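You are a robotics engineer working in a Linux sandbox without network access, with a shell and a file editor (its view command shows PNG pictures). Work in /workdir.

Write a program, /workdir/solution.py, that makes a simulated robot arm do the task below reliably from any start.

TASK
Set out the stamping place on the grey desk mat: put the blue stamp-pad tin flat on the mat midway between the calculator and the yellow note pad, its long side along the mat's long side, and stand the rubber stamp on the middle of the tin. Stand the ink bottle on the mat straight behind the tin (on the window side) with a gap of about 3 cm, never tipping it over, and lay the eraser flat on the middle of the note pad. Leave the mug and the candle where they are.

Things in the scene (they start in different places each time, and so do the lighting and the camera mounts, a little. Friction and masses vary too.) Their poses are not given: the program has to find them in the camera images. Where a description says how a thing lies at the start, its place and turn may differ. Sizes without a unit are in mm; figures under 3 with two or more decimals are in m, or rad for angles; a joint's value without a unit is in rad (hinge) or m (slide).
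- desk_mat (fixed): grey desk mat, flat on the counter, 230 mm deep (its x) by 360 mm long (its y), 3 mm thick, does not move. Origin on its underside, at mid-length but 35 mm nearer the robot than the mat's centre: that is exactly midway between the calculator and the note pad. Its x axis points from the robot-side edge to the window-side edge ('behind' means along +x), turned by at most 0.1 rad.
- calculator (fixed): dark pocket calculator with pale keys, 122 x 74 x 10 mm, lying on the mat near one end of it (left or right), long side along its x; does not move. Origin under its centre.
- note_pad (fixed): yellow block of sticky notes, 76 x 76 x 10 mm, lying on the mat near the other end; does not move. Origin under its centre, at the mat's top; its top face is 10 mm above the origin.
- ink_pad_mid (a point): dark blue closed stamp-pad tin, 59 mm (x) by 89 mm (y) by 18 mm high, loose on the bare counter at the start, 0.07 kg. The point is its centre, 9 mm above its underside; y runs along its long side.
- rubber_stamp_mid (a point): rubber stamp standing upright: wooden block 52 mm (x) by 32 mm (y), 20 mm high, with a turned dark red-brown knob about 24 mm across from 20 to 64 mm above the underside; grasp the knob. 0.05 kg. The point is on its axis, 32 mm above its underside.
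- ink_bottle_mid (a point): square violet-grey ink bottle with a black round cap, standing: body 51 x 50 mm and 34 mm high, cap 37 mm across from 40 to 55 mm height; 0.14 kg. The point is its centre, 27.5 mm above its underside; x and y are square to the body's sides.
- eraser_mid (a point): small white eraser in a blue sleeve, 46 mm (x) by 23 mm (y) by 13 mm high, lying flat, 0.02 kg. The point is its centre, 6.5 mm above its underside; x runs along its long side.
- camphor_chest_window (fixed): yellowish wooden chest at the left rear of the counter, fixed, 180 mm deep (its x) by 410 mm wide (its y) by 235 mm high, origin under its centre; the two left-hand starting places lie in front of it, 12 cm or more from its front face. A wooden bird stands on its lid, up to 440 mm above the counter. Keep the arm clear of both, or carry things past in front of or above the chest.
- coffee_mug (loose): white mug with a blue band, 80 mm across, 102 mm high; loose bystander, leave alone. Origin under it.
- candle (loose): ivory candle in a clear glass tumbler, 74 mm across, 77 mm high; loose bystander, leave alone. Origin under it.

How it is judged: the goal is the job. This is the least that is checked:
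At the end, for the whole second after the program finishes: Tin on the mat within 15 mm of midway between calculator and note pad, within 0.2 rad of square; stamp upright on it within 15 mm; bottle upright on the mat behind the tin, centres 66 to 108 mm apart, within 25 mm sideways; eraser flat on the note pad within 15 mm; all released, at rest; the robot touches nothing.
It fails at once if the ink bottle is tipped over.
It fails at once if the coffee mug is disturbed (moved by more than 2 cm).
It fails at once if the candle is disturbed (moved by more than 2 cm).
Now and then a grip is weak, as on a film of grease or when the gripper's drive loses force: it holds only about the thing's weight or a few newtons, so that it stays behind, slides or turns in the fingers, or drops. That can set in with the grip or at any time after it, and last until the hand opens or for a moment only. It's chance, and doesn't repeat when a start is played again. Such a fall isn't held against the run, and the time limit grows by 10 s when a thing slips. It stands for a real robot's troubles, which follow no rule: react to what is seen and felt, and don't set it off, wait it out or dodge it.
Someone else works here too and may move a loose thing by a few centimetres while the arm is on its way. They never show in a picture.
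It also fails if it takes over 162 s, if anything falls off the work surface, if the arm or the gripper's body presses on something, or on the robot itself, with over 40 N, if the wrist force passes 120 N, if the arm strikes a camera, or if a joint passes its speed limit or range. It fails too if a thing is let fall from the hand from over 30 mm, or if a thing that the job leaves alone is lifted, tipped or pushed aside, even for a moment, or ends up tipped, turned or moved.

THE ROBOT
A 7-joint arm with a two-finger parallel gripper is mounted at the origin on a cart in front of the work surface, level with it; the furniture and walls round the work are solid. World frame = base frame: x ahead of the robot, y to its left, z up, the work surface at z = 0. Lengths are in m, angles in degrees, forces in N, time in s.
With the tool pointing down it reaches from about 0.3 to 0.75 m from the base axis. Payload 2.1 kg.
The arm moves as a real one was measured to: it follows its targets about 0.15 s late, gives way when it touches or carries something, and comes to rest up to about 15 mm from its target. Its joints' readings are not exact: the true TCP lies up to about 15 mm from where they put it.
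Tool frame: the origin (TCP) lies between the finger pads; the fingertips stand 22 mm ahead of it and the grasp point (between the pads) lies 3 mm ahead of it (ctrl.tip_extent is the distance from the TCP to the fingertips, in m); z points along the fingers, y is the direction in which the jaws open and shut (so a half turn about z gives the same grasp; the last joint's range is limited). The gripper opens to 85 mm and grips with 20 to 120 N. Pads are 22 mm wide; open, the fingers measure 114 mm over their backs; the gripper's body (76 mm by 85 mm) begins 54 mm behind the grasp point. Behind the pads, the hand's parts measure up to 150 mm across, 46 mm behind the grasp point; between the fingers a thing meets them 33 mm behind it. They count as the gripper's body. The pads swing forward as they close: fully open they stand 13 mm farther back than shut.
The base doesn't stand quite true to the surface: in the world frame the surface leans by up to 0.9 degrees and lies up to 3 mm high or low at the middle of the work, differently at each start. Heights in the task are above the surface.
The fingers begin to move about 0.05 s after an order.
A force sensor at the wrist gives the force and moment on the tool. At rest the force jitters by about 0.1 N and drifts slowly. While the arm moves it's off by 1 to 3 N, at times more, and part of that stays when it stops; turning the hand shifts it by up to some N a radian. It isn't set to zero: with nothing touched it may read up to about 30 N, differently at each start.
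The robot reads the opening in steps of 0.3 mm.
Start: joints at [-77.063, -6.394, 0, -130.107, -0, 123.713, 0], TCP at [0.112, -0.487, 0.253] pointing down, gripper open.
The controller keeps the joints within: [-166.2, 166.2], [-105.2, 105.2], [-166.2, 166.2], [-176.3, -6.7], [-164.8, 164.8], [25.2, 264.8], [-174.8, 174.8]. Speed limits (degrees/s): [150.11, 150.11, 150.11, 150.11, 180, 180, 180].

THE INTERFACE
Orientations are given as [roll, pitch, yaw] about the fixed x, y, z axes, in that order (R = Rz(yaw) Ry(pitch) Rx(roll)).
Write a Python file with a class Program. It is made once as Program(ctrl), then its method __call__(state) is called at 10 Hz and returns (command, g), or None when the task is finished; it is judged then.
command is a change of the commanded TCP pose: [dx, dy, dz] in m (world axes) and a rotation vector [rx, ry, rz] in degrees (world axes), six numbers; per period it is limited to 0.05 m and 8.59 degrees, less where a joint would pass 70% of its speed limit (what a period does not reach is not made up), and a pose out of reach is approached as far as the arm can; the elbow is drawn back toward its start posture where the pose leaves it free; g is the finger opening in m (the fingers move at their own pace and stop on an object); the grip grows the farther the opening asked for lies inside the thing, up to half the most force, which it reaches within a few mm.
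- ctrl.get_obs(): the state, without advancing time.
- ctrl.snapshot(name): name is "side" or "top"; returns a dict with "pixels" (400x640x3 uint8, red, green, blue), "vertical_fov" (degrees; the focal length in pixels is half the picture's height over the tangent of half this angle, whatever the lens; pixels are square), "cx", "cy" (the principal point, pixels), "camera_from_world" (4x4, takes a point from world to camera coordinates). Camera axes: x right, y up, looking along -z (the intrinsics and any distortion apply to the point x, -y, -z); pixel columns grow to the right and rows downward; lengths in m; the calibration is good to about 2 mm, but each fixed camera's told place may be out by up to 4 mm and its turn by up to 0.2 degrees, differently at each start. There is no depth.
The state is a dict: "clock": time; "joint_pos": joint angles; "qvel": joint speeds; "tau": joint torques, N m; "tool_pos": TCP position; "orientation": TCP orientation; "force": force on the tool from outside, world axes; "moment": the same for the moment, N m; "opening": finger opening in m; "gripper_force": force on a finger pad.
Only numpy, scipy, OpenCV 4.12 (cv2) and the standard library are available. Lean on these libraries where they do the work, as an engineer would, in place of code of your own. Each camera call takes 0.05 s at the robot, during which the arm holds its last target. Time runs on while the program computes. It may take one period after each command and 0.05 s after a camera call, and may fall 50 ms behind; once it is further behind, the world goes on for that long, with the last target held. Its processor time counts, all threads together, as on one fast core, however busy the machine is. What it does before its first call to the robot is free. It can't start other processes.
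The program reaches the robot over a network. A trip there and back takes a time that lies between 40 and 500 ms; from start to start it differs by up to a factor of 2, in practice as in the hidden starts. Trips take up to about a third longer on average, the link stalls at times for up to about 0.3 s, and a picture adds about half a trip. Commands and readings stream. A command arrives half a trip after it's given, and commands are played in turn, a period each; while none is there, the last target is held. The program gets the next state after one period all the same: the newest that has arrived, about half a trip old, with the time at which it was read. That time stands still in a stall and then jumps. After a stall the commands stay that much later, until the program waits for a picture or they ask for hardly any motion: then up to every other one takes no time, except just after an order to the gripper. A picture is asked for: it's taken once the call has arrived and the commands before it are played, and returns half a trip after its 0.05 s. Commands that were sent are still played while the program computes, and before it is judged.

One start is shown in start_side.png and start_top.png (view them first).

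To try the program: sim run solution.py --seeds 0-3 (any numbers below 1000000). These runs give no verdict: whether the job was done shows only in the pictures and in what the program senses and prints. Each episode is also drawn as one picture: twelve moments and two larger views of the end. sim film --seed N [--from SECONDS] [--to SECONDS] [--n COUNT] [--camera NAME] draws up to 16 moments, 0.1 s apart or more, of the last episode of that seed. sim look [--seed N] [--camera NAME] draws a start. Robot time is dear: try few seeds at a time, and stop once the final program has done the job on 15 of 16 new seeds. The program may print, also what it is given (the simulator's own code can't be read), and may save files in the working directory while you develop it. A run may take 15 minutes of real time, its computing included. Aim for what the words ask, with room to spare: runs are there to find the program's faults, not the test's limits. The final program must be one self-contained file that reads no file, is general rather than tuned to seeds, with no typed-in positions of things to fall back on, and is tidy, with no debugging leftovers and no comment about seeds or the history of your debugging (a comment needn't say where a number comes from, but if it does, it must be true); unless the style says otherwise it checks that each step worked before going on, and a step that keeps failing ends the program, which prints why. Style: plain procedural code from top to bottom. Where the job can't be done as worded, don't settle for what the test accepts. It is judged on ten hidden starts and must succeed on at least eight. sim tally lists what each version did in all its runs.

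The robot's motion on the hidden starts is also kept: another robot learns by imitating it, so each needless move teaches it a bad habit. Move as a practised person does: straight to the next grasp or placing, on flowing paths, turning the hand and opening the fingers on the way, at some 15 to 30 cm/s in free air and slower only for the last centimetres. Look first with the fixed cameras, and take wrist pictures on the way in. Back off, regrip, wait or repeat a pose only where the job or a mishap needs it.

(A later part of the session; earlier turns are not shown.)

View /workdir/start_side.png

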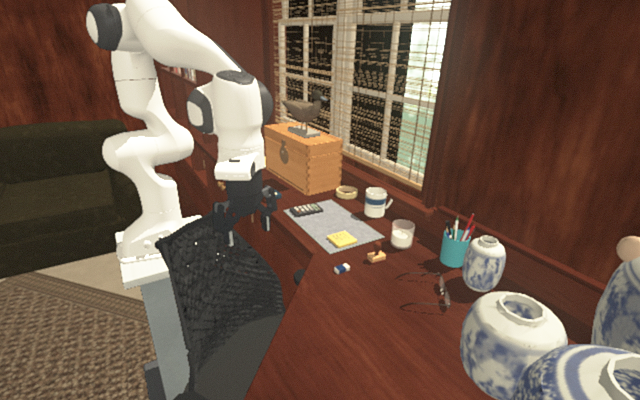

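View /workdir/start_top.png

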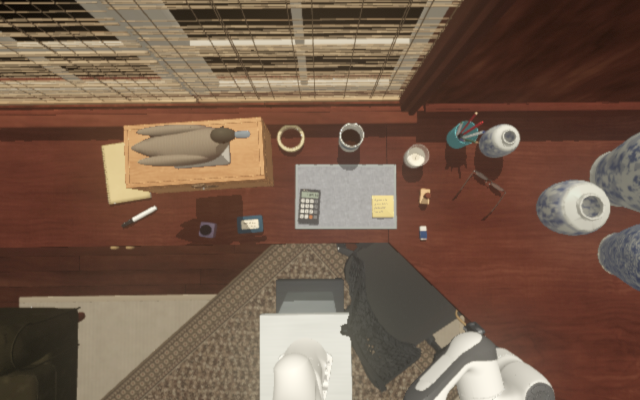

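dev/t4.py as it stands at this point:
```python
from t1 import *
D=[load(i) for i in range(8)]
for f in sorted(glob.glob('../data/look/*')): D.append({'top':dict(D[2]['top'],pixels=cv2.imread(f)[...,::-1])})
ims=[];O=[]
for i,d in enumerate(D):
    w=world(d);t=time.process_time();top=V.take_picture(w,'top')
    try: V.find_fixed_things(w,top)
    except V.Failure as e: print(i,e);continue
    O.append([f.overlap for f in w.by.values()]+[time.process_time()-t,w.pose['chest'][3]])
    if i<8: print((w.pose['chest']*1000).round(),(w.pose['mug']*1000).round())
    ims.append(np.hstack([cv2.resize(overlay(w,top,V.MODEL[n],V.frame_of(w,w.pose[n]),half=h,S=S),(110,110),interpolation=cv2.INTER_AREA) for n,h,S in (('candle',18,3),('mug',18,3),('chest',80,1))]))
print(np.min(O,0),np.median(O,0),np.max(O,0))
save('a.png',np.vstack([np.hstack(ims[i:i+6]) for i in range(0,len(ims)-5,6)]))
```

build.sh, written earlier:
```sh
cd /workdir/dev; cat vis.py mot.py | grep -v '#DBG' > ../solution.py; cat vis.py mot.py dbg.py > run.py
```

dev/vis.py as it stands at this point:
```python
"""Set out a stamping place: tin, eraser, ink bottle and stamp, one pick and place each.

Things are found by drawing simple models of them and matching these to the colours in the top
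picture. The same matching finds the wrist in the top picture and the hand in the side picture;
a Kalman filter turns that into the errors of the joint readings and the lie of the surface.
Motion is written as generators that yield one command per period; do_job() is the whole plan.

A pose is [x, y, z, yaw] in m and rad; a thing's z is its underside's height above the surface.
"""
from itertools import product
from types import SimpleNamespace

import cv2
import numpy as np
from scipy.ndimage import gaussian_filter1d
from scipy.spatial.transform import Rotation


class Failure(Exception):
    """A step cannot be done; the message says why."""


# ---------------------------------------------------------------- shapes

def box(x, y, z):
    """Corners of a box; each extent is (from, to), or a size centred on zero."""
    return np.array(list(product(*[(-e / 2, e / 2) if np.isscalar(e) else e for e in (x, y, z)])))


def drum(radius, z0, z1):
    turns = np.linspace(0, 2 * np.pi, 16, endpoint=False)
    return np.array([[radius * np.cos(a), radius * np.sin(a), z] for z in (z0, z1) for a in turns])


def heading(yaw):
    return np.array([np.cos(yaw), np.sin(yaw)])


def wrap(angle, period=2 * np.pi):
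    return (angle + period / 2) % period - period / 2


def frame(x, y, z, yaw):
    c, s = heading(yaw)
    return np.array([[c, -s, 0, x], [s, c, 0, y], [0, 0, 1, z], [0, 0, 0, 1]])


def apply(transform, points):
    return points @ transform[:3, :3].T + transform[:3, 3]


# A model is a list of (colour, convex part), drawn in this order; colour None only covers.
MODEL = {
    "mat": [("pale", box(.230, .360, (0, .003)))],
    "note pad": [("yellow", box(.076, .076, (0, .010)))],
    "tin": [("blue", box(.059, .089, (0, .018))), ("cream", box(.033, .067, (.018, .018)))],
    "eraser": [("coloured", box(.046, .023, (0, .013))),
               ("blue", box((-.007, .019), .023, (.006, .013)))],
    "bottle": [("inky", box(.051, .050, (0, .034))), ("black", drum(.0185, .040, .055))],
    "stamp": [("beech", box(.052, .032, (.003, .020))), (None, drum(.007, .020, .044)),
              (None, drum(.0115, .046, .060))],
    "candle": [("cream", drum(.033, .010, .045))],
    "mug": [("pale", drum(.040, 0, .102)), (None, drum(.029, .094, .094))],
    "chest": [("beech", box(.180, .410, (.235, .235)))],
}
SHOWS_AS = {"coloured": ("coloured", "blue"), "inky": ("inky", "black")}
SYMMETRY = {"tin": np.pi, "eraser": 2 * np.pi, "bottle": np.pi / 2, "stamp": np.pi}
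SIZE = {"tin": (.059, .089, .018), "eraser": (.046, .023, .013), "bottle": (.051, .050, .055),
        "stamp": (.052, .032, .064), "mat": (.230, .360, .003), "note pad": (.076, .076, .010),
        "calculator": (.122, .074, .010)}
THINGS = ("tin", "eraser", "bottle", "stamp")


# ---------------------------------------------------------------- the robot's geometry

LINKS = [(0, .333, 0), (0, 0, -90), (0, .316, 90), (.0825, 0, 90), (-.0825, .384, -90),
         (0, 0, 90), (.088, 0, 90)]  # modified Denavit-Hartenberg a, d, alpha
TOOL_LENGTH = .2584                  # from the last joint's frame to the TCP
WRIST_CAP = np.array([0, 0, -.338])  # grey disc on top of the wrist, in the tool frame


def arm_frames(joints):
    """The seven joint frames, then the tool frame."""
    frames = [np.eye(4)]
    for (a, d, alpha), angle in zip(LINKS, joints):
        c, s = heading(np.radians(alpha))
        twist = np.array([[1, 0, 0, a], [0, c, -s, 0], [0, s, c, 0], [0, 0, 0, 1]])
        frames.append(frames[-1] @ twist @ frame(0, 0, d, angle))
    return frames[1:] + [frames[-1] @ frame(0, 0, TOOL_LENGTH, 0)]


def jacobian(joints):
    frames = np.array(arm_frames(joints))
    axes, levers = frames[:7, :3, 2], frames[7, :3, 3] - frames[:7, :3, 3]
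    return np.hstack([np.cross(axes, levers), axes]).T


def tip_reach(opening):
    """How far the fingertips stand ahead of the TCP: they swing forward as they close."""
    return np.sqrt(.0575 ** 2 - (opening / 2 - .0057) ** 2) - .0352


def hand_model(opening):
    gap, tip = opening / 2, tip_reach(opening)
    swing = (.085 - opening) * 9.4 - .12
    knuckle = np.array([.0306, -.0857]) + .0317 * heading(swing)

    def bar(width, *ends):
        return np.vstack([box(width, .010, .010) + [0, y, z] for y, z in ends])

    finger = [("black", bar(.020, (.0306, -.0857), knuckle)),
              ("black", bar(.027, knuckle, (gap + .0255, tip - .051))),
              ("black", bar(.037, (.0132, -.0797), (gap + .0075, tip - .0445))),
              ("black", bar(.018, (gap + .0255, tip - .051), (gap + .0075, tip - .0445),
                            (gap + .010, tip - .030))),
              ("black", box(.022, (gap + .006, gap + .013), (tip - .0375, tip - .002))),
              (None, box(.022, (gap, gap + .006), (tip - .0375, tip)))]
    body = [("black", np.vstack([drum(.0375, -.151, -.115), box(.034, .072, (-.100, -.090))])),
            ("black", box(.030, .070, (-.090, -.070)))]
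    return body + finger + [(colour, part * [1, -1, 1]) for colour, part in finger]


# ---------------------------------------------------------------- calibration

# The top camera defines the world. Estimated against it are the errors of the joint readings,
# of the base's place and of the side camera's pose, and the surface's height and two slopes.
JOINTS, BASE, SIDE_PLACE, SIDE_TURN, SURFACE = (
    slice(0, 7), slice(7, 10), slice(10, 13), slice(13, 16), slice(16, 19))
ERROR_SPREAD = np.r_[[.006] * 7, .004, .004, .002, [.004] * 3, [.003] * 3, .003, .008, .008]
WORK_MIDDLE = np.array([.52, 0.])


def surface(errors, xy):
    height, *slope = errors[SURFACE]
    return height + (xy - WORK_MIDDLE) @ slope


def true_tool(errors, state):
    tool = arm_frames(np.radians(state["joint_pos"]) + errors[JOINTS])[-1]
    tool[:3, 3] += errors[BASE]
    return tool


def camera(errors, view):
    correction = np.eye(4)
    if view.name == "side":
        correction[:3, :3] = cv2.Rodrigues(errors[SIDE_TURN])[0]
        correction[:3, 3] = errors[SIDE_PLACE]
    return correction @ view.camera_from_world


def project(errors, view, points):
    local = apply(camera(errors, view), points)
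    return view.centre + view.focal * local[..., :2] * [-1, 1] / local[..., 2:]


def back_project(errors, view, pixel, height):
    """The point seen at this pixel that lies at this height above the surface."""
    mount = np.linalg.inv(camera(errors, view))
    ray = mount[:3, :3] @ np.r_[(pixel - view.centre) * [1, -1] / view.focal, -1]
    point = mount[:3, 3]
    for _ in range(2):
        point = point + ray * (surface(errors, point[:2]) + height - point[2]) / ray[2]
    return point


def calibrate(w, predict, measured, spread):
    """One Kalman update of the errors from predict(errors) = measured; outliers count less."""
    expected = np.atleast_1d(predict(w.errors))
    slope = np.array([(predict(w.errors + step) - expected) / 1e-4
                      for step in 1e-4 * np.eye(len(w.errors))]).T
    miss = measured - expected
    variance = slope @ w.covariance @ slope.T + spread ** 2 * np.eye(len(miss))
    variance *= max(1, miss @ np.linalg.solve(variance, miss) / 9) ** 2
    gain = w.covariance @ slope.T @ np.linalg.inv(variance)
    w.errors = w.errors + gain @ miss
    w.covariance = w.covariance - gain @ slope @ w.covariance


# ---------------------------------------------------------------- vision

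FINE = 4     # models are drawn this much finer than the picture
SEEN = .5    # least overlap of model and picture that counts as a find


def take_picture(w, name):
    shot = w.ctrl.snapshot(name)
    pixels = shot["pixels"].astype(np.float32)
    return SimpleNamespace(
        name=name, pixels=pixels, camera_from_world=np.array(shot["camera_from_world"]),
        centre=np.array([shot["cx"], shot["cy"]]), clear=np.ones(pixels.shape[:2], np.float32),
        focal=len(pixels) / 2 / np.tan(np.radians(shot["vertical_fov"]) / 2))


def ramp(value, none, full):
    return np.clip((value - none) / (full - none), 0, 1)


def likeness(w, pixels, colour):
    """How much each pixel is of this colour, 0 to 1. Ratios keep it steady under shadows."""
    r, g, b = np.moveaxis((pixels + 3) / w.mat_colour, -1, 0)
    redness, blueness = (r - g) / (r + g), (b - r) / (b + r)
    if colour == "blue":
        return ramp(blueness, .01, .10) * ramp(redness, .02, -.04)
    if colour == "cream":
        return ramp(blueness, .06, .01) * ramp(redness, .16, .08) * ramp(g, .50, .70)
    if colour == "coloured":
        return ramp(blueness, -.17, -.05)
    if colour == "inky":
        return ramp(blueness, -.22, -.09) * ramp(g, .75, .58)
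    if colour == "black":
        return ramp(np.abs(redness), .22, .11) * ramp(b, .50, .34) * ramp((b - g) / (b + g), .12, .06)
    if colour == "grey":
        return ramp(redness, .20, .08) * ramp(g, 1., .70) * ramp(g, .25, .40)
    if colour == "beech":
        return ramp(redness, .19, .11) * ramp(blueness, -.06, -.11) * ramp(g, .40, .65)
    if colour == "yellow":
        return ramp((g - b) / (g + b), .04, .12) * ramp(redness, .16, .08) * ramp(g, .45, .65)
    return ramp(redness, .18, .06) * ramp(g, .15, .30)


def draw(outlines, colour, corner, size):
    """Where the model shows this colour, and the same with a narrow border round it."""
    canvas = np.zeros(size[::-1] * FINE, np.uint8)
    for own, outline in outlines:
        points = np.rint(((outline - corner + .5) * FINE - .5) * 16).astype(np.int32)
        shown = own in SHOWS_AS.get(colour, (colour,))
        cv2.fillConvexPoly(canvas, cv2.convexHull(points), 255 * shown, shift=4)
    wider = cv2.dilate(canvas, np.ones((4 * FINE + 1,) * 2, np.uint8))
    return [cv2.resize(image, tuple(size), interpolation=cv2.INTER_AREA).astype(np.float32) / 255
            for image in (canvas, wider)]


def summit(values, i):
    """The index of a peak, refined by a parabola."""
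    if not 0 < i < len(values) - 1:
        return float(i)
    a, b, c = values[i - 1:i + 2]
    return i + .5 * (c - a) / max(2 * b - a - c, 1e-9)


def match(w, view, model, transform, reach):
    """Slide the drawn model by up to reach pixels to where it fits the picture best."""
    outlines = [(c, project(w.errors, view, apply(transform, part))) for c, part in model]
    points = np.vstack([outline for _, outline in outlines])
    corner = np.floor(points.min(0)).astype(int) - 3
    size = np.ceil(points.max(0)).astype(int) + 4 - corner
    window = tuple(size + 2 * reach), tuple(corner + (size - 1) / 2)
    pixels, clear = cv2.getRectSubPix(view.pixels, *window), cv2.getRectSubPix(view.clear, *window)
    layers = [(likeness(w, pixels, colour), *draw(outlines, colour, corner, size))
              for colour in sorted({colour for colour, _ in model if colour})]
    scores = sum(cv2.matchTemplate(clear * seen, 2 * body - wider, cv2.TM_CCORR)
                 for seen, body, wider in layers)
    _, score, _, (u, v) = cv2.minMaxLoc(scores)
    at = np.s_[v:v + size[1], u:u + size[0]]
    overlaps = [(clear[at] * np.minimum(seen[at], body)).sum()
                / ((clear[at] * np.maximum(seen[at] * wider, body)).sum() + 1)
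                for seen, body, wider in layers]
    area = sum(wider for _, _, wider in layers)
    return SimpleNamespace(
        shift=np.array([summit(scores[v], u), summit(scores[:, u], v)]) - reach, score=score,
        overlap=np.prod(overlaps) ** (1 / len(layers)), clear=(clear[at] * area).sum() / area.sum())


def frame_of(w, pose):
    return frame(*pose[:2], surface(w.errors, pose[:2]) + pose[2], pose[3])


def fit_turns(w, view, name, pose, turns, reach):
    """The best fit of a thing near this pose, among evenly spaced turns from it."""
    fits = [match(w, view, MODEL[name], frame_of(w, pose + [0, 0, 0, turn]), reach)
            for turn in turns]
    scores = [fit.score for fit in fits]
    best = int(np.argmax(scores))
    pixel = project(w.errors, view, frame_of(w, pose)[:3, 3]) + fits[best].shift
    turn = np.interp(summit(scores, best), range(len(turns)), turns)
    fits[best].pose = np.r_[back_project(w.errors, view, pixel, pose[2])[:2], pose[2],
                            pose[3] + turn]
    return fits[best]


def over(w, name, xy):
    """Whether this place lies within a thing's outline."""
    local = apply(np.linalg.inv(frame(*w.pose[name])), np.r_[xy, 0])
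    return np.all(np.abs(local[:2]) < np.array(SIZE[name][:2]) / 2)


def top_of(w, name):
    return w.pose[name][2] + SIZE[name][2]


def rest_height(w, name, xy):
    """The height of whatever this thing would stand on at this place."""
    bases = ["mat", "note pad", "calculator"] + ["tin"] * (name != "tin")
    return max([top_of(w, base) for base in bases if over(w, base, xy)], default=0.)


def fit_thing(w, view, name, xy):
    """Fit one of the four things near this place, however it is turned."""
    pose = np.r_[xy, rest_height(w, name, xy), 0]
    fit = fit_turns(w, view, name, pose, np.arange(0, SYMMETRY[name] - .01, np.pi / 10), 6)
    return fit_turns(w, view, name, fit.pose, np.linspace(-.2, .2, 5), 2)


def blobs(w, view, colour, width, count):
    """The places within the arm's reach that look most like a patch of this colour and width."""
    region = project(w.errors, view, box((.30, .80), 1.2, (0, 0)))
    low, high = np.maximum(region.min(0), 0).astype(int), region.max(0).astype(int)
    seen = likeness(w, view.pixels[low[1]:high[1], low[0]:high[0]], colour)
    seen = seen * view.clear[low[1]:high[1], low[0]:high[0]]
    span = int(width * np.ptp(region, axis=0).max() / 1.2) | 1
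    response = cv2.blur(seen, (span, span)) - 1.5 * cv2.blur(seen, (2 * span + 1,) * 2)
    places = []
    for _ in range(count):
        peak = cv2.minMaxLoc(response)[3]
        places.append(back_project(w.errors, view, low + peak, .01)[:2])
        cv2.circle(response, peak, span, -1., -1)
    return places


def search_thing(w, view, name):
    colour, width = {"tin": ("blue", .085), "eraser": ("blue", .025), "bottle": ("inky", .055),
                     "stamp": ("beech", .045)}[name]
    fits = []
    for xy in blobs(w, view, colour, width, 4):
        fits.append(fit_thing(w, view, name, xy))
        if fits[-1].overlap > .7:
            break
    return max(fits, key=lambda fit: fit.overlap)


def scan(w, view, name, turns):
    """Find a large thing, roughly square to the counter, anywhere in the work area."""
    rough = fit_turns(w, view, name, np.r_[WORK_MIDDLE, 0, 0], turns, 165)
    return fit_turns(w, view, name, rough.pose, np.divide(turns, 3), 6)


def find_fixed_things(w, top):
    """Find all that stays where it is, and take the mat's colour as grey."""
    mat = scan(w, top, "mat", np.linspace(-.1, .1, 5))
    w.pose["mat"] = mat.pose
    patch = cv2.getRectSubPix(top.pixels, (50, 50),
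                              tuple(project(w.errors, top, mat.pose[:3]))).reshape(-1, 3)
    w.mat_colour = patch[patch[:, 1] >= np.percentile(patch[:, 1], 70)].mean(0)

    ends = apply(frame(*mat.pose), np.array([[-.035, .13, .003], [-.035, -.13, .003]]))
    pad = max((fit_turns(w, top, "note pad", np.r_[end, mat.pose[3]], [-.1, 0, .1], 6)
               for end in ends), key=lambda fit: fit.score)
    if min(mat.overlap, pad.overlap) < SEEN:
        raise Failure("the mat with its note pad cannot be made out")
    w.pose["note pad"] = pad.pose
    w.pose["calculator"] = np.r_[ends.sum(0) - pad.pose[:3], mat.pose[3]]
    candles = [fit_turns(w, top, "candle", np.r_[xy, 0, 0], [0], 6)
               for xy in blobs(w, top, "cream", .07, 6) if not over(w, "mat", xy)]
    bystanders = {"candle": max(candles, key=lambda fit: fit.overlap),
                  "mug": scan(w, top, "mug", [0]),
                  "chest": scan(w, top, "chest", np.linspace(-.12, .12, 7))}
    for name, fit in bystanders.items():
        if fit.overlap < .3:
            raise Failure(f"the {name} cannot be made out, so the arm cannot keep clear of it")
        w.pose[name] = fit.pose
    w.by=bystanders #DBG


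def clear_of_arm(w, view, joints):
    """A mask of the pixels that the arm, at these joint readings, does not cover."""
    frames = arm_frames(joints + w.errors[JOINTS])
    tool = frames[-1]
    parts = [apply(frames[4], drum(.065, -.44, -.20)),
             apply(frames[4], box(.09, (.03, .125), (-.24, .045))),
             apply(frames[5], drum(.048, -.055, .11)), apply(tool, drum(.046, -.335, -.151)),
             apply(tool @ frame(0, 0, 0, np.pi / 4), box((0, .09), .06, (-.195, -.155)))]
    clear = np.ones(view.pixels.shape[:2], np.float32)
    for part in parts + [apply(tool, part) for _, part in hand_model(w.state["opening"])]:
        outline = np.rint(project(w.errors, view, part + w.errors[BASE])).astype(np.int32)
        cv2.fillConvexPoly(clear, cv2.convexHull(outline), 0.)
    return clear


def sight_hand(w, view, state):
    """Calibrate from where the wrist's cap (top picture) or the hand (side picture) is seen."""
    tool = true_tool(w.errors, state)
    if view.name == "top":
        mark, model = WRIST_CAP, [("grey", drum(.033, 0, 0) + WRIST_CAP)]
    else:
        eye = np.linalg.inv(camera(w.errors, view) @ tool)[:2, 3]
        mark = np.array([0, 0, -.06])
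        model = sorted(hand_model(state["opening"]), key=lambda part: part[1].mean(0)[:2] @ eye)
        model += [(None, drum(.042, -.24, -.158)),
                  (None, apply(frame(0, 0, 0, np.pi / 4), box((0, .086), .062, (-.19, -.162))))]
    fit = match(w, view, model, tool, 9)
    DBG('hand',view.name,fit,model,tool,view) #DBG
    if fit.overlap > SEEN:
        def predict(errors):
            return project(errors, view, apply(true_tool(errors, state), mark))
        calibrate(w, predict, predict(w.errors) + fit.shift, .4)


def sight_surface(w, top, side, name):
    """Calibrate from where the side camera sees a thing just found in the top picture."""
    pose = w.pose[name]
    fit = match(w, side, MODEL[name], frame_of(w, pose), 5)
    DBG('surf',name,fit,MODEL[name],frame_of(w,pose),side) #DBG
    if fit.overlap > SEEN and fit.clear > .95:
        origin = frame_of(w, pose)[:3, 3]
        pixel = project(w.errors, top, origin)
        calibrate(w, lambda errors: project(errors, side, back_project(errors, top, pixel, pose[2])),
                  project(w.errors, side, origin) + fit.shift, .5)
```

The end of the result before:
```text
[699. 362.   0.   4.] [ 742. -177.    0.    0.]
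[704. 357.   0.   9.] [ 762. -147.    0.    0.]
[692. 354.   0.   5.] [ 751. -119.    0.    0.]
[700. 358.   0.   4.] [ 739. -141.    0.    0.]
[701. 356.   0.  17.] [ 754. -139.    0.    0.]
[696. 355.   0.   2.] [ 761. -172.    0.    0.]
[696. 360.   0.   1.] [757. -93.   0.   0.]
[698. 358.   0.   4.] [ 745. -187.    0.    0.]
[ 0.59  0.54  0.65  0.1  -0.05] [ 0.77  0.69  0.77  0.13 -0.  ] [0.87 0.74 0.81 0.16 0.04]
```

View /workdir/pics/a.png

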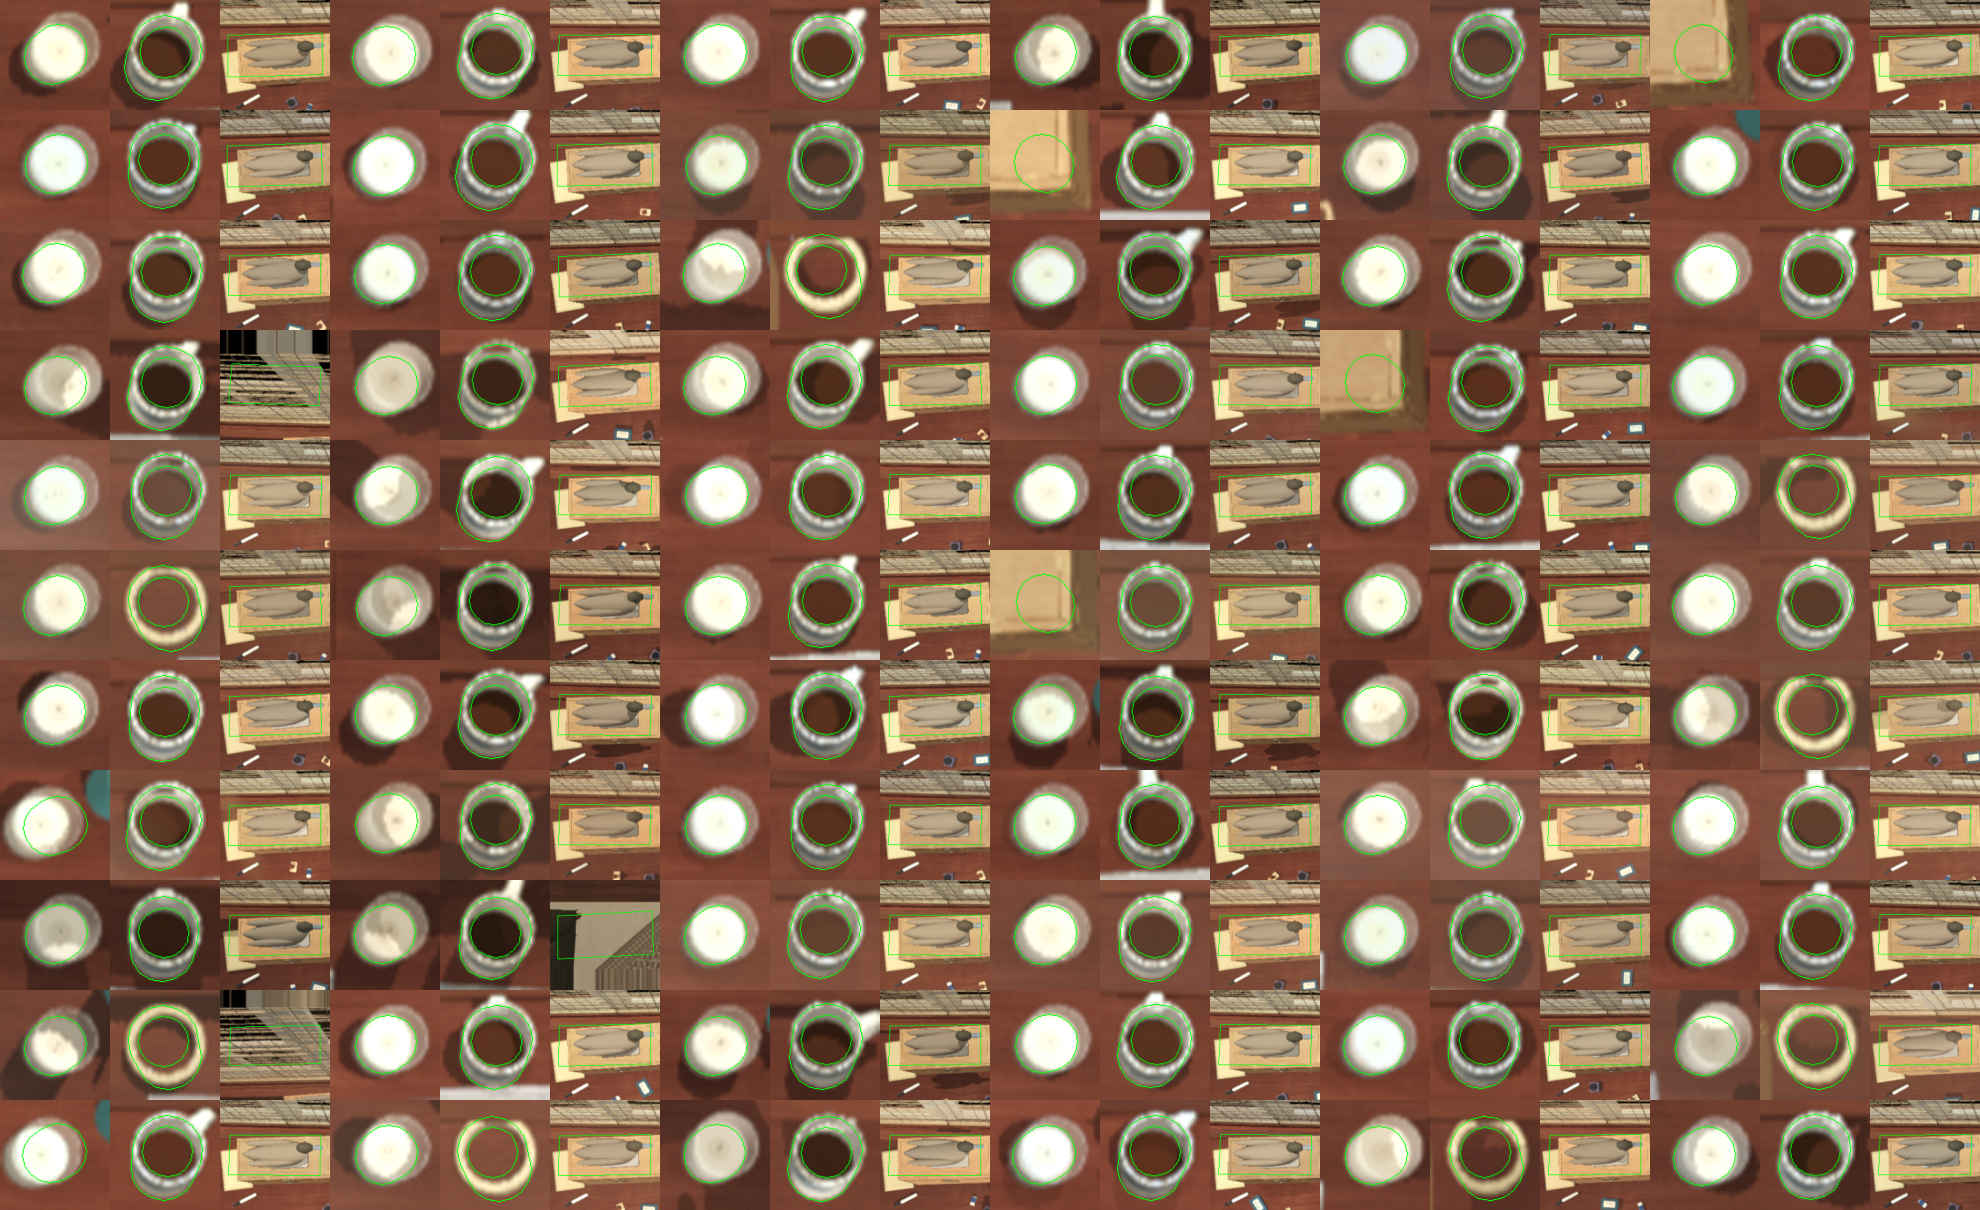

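```bash
cd /workdir/dev; python3 - <<'E'
s=open('vis.py').read()
s=s.replace('"candle": [("cream"','"candle": [("white"').replace('"mug": [("pale"','"mug": [("china"').replace('"chest": [("beech"','"chest": [("amber"')
s=s.replace('''    if colour == "coloured":''','''    if colour == "white":
        return ramp(np.abs(blueness), .14, .09) * ramp(g, .65, .90)
    if colour == "china":
        return ramp(blueness, -.10, -.04) * ramp(g, .25, .45)
    if colour == "amber":
        return ramp(np.abs(redness - .11), .08, .05) * ramp(blueness, -.16, -.22) * ramp(g, .5, .65)
    if colour == "coloured":''')
a=s.index('    candles = [');b=s.index('                  "chest": scan')
s=s[:a]+'''    bystanders = {"candle": scan(w, top, "candle", [0]), "mug": scan(w, top, "mug", [0]),\n'''+s[b:]
open('vis.py','w').write(s)
E
python3 t4.py; sh build.sh; cd ..; sim run dev/run.py --seeds 0-1; tail -n 40 data/r_*.txt
```

View /workdir/pics/a.png

```text
[698. 362.   0.   4.] [ 744. -178.    0.    0.]
[704. 356.   0.  -1.] [ 762. -147.    0.    0.]
[692. 351.   0.  10.] [ 751. -118.    0.    0.]
[701. 357.   0.   6.] [ 740. -142.    0.    0.]
[700. 354.   0.  11.] [ 757. -140.    0.    0.]
[696. 353.   0.   2.] [ 761. -173.    0.    0.]
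[696. 359.   0.   1.] [759. -94.   0.   0.]
[698. 359.   0.   4.] [ 746. -188.    0.    0.]
[ 0.81  0.55  0.32  0.1  -0.06] [ 0.88  0.65  0.38  0.13 -0.  ] [0.91 0.71 0.5  0.17 0.08]
seed 0: ran (59.23 s, 0.98 s of it while the program computed)
  peaks (forces smoothed over 0.04 s; joint_speed as a share of its limit): {'wrist_N': 12.92, 'joint_speed': 0.56}
  printed:
    The bottle was not felt to touch down.
    The stamping place is set out.
    33584 tin [ 0.7 -3.8] eraser [-1.5 -1. ] bottle [-2.1  6.3] stamp [-1.6 -0. ] yaw -0.081
seed 1: ran (79.44 s, 0.94 s of it while the program computed)
  peaks (forces smoothed over 0.04 s; joint_speed as a share of its limit): {'wrist_N': 12.89, 'joint_speed': 0.39}
  printed:
    Stopped: the stamp is not in place after 5 tries.
    40900 tin [-1.7  3.8] eraser [0.3 2. ] bottle [-3.7  8.2] stamp [-9.4  0.2] yaw -0.004
seed 0 drawn, picture: /workdir/pics/film_13_0.png
seed 1 drawn, picture: /workdir/pics/film_13_1.png
2 run
==> data/r_33584.txt <==
[-0.9 -0.2]| tin 0.82/1.00[-0.1  1.1]| era 0.83/1.00| bot 0.85/1.00| sta 0.82/1.00[-0.2 -0.7] cpu 0.27
3.8 top [-2.2 -1.9] 0.92 | side [-0.   2.4] 0.73 || tin 0.82/1.00[0.  0.4]| era 0.83/1.00| bot 0.88/1.00| sta 0.67/0.35 cpu 0.09
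6.6 arrive tin [ 480.8 -432.6   21.1 -156.4] [ 1.1 -1.1  1.8] F 0.2 room 59 mis [-2.  -5.5  6.5]
7.1 closed 57.6 67N [ 2.2 -1.7  2. ]
10.3 placed [-3.1 -1.4  3.4] F 3.5 op 57.6
14.4 top [ 1.  -1.6] 0.88 | side [-1.3  0. ] 0.74 || tin 0.85/1.00 <<seen-hand [ 1.6 -2.8] jaw [ 1.  -0.1] >>[-0.   0.1]| era 0.85/0.82| bot 0.88/1.00[ 0.2 -0.3]| sta 0.82/1.00[-0.1 -0.4] cpu 0.08
17.0 top [ 1.2 -0.4] 0.77 | side [-0.2  0.2] 0.75 || tin 0.85/1.00[-0.   0.1]| era 0.84/1.00| bot 0.84/1.00[ 0.3 -0.2]| sta 0.81/1.00[-0.1 -0.3] cpu 0.08
20.1 arrive eraser [443.9 372.6  25.5  55.3] [ 0.3 -0.7  0.5] F -0.3 room 37 mis [1.2 0.7 9.9]
20.6 closed 21.0 59N [3.3 1.3 0.7]
24.8 placed [-1.3  1.1 -0.2] F 4.4 op 21.0
28.4 top [-0.3 -0.3] 0.82 | side [-0.1 -0.1] 0.74 || tin 0.85/1.00[-0.   0.2]| era 0.75/1.00 <<seen-hand [-0.2 -2.2] jaw [-1.   0.1] >>[ 0.1 -0.4]| bot 0.85/1.00[ 0.2 -0. ]| sta 0.81/1.00[-0.1 -0.2] cpu 0.10
31.5 arrive bottle [447.2 263.1  32.   10.5] [ 3.   1.1 -6.5] F -0.1 room 42 mis [1.4 0.1 9.3]
32.2 closed 49.2 64N [ 4.8  2.  -4.6]
36.4 placed [ 2.7  4.1 -6.1] F 3.0 op 49.5
40.4 top [0.1 0.7] 0.91 | side [ 0.6 -0.7] 0.73 || tin 0.85/1.00| era 0.74/1.00| bot 0.65/1.00 <<seen-hand [-2.3  2.5] jaw [0.1 1. ] >>| sta 0.83/0.96[-0.1 -0.2] cpu 0.13
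42.4 arrive stamp [ 388.  -484.9   53.    -0.8] [-1.3  1.2 -0.3] F 0.1 room 33 mis [-3.7 -5.8  7.1]
42.9 closed 20.0 59N [0.9 0.1 0.7]
46.0 placed [-7.8  3.3  2.4] F 4.9 op 20.0
48.4 top [ 0.1 -0.1] 0.91 | side [-0.1  0.3] 0.73 || tin 0.64/1.00[-0.1  0.1]| era 0.74/1.00| bot 0.65/1.00[0.2 0. ]| sta 0.77/1.00 <<seen-hand [-1.9  2.4] jaw [0.4 0.9] >> cpu 0.20
50.0 top [-0.2  0.1] 0.90 | side [0.2 0.1] 0.71 || tin 0.64/1.00[-0.1  0.1]| era 0.74/1.00| bot 0.65/1.00[0.3 0. ]| sta 0.78/1.00[ 0.1 -1. ] cpu 0.19
52.5 arrive stamp [ 520.6 -113.1   74.   -26.6] [-1.7 -0.1 -1.8] F -0.0 room 33 mis [-0.5 -4.3  7.7]
53.1 closed 20.0 58N [ 1.5 -0.9 -0.5]
55.2 placed [-1.3 -0.7 -0.4] F 6.6 op 20.0
57.8 top [0.2 0. ] 0.91 | side [-0.2  0.1] 0.73 || tin 0.70/1.00| era 0.74/1.00| bot 0.66/1.00[0.2 0.1]| sta 0.79/1.00 <<seen-hand [0.  2.3] jaw [0.4 0.9] >> cpu 0.11

==> data/r_40900.txt <==
[2.4 0.5]| tin 0.83/1.00[ 0.2 -0.2]| era 0.84/1.00| bot 0.84/1.00| sta 0.82/1.00[-0.2 -0.5] cpu 0.27
3.4 top [-3.4 -0.1] 0.92 | side [-0.3  0.6] 0.72 || tin 0.83/1.00[0.1 0.1]| era 0.84/1.00| bot 0.86/1.00| sta 0.82/1.00[-0.1 -0.3] cpu 0.09
6.1 arrive tin [ 413.2 -416.6   21.1  -39.1] [ 0.8 -3.   0.8] F 0.1 room 53 mis [ 1.6 -9.1  4.2]
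6.6 closed 58.0 67N [ 1.1 -2.9  1.2]
9.8 placed [-1.2 -1.9  2.7] F 4.4 op 57.6
12.8 top [ 0.9 -0.7] 0.87 | side [-1.2  0.3] 0.72 || tin 0.86/1.00 <<seen-hand [-0.5  5.7] jaw [1.  0.1] >>[-0.1  0.5]| era 0.84/1.00| bot 0.87/1.00| sta 0.83/1.00[-0.  -0.2] cpu 0.09
14.5 arrive eraser [ 458.1  269.9   23.1 -107. ] [ 0.4 -0.6  2.3] F -0.8 room 34 mis [ 6.1 -4.   2.6]
15.0 closed 43.7 61N [ 2.4 -0.3  2. ]
18.0 placed [0.2 1.1 0.7] F 5.6 op 43.7
21.3 top [0.6 0.1] 0.89 | side [-0.8 -0.4] 0.77 || tin 0.86/1.00[0.  0.4]| era 0.76/1.00 <<seen-hand [0.1 1. ] jaw [1.  0.1] >>[ 0.7 -0.1]| bot 0.89/0.94[ 0.6 -0.2]| sta 0.81/1.00[-0.  -0.2] cpu 0.08
23.8 arrive bottle [488.2 353.8  31.8 -61.8] [2.2 0.7 0.9] F 0.2 room 42 mis [ 7.7 -4.   2.8]
24.3 closed 48.8 65N [2.3 1.3 0.7]
28.6 placed [0.9 1.3 1.6] F 4.0 op 48.8
31.6 top [0.3 0.8] 0.93 | side [ 0.4 -0.2] 0.74 || tin 0.86/1.00| era 0.76/1.00[ 0.6 -0.1]| bot 0.69/1.00 <<seen-hand [4.6 9.6] jaw [-0.1  1. ] >>| sta 0.82/1.00[-0.1 -0.1] cpu 0.09
33.5 top [-0.2  0.1] 0.93 | side [0.1 0.2] 0.72 || tin 0.00/0.13| era 0.76/1.00[ 0.5 -0.1]| bot 0.69/1.00| sta 0.82/1.00[-0.1 -0.1] cpu 0.10
36.2 arrive bottle [ 618.1 -124.    35.     6. ] [ 1.1 -0.9  1.8] F -0.1 room 43 mis [ 4.6 -8.7  4.9]
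36.7 closed 48.8 67N [ 2.2 -1.   1.3]
38.8 placed [-1.6  0.7  1.7] F 3.4 op 48.8
41.8 top [0.1 0.3] 0.93 | side [ 0.1 -0.2] 0.74 || tin 0.86/1.00| era 0.76/1.00[0.5 0.1]| bot 0.70/1.00 <<seen-hand [-0.7  9.1] jaw [-0.1  1. ] >>| sta 0.81/1.00[-0.1 -0.1] cpu 0.08
43.7 top [-0.1  0.1] 0.94 | side [0.  0.1] 0.73 || tin 0.72/0.25| era 0.76/1.00[0.5 0.1]| bot 0.69/1.00| sta 0.82/1.00[-0.1 -0.1] cpu 0.08
46.5 arrive bottle [ 610.3 -125.2   35.     2.8] [ 1.2 -0.9  1.8] F 0.3 room 40 mis [ 4.6 -8.9  4.8]
47.0 closed 48.8 67N [ 2.3 -1.1  1.3]
49.0 placed [-2.1  0.6  1.5] F 3.7 op 48.8
52.0 top [0.1 0.3] 0.92 | side [ 0.2 -0.2] 0.75 || tin 0.86/1.00| era 0.76/1.00[0.4 0.1]| bot 0.71/1.00 <<seen-hand [-0.7  9.2] jaw [-0.1  1. ] >>| sta 0.82/1.00[-0.1 -0.1] cpu 0.10
53.9 top [-0.1 -0. ] 0.94 | side [0.1 0.3] 0.74 || tin 0.73/0.24| era 0.76/1.00[0.4 0. ]| bot 0.69/1.00| sta 0.83/1.00[-0.1 -0.1] cpu 0.07
56.6 arrive bottle [ 610.  -125.    35.     1.2] [ 1.2 -0.9  1.7] F -0.0 room 38 mis [ 4.5 -9.   4.8]
57.1 closed 48.8 66N [ 2.3 -1.   1.3]
59.1 placed [-2.   0.7  1.4] F 3.8 op 48.8
62.0 top [0.  0.1] 0.93 | side [ 0.1 -0.2] 0.74 || tin 0.85/1.00| era 0.76/1.00[0.4 0. ]| bot 0.70/1.00 <<seen-hand [-0.4  8.9] jaw [-0.1  1. ] >>| sta 0.82/1.00[-0.1 -0.1] cpu 0.09
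63.9 top [-0.1 -0. ] 0.94 | side [-0.   0.2] 0.74 || tin 0.75/0.25| era 0.76/1.00[0.4 0. ]| bot 0.69/1.00| sta 0.82/1.00[-0.1 -0.1] cpu 0.09
66.7 arrive bottle [ 610.1 -125.3   35.     6.3] [ 1.2 -1.1  1.8] F 0.1 room 41 mis [ 4.5 -9.2  4.8]
67.2 closed 48.8 67N [ 2.3 -1.3  1.4]
69.2 placed [-2.1 -0.2  1.5] F 3.8 op 48.8
72.2 top [0.  0.2] 0.93 | side [ 0.2 -0.2] 0.75 || tin 0.86/1.00| era 0.76/1.00[0.3 0. ]| bot 0.70/1.00 <<seen-hand [-1.7  8.4] jaw [-0.1  1. ] >>| sta 0.81/1.00[-0.1 -0.1] cpu 0.07
74.6 arrive stamp [ 545.5 -400.1   53.    10.7] [0.3 0.1 2.3] F -0.5 room 33 mis [  1.5 -10.1   6. ]
75.1 closed 20.0 59N [ 0.9 -0.3  1.5]
77.8 placed [-9.4  0.2  1.7] F 4.9 op 20.0
```

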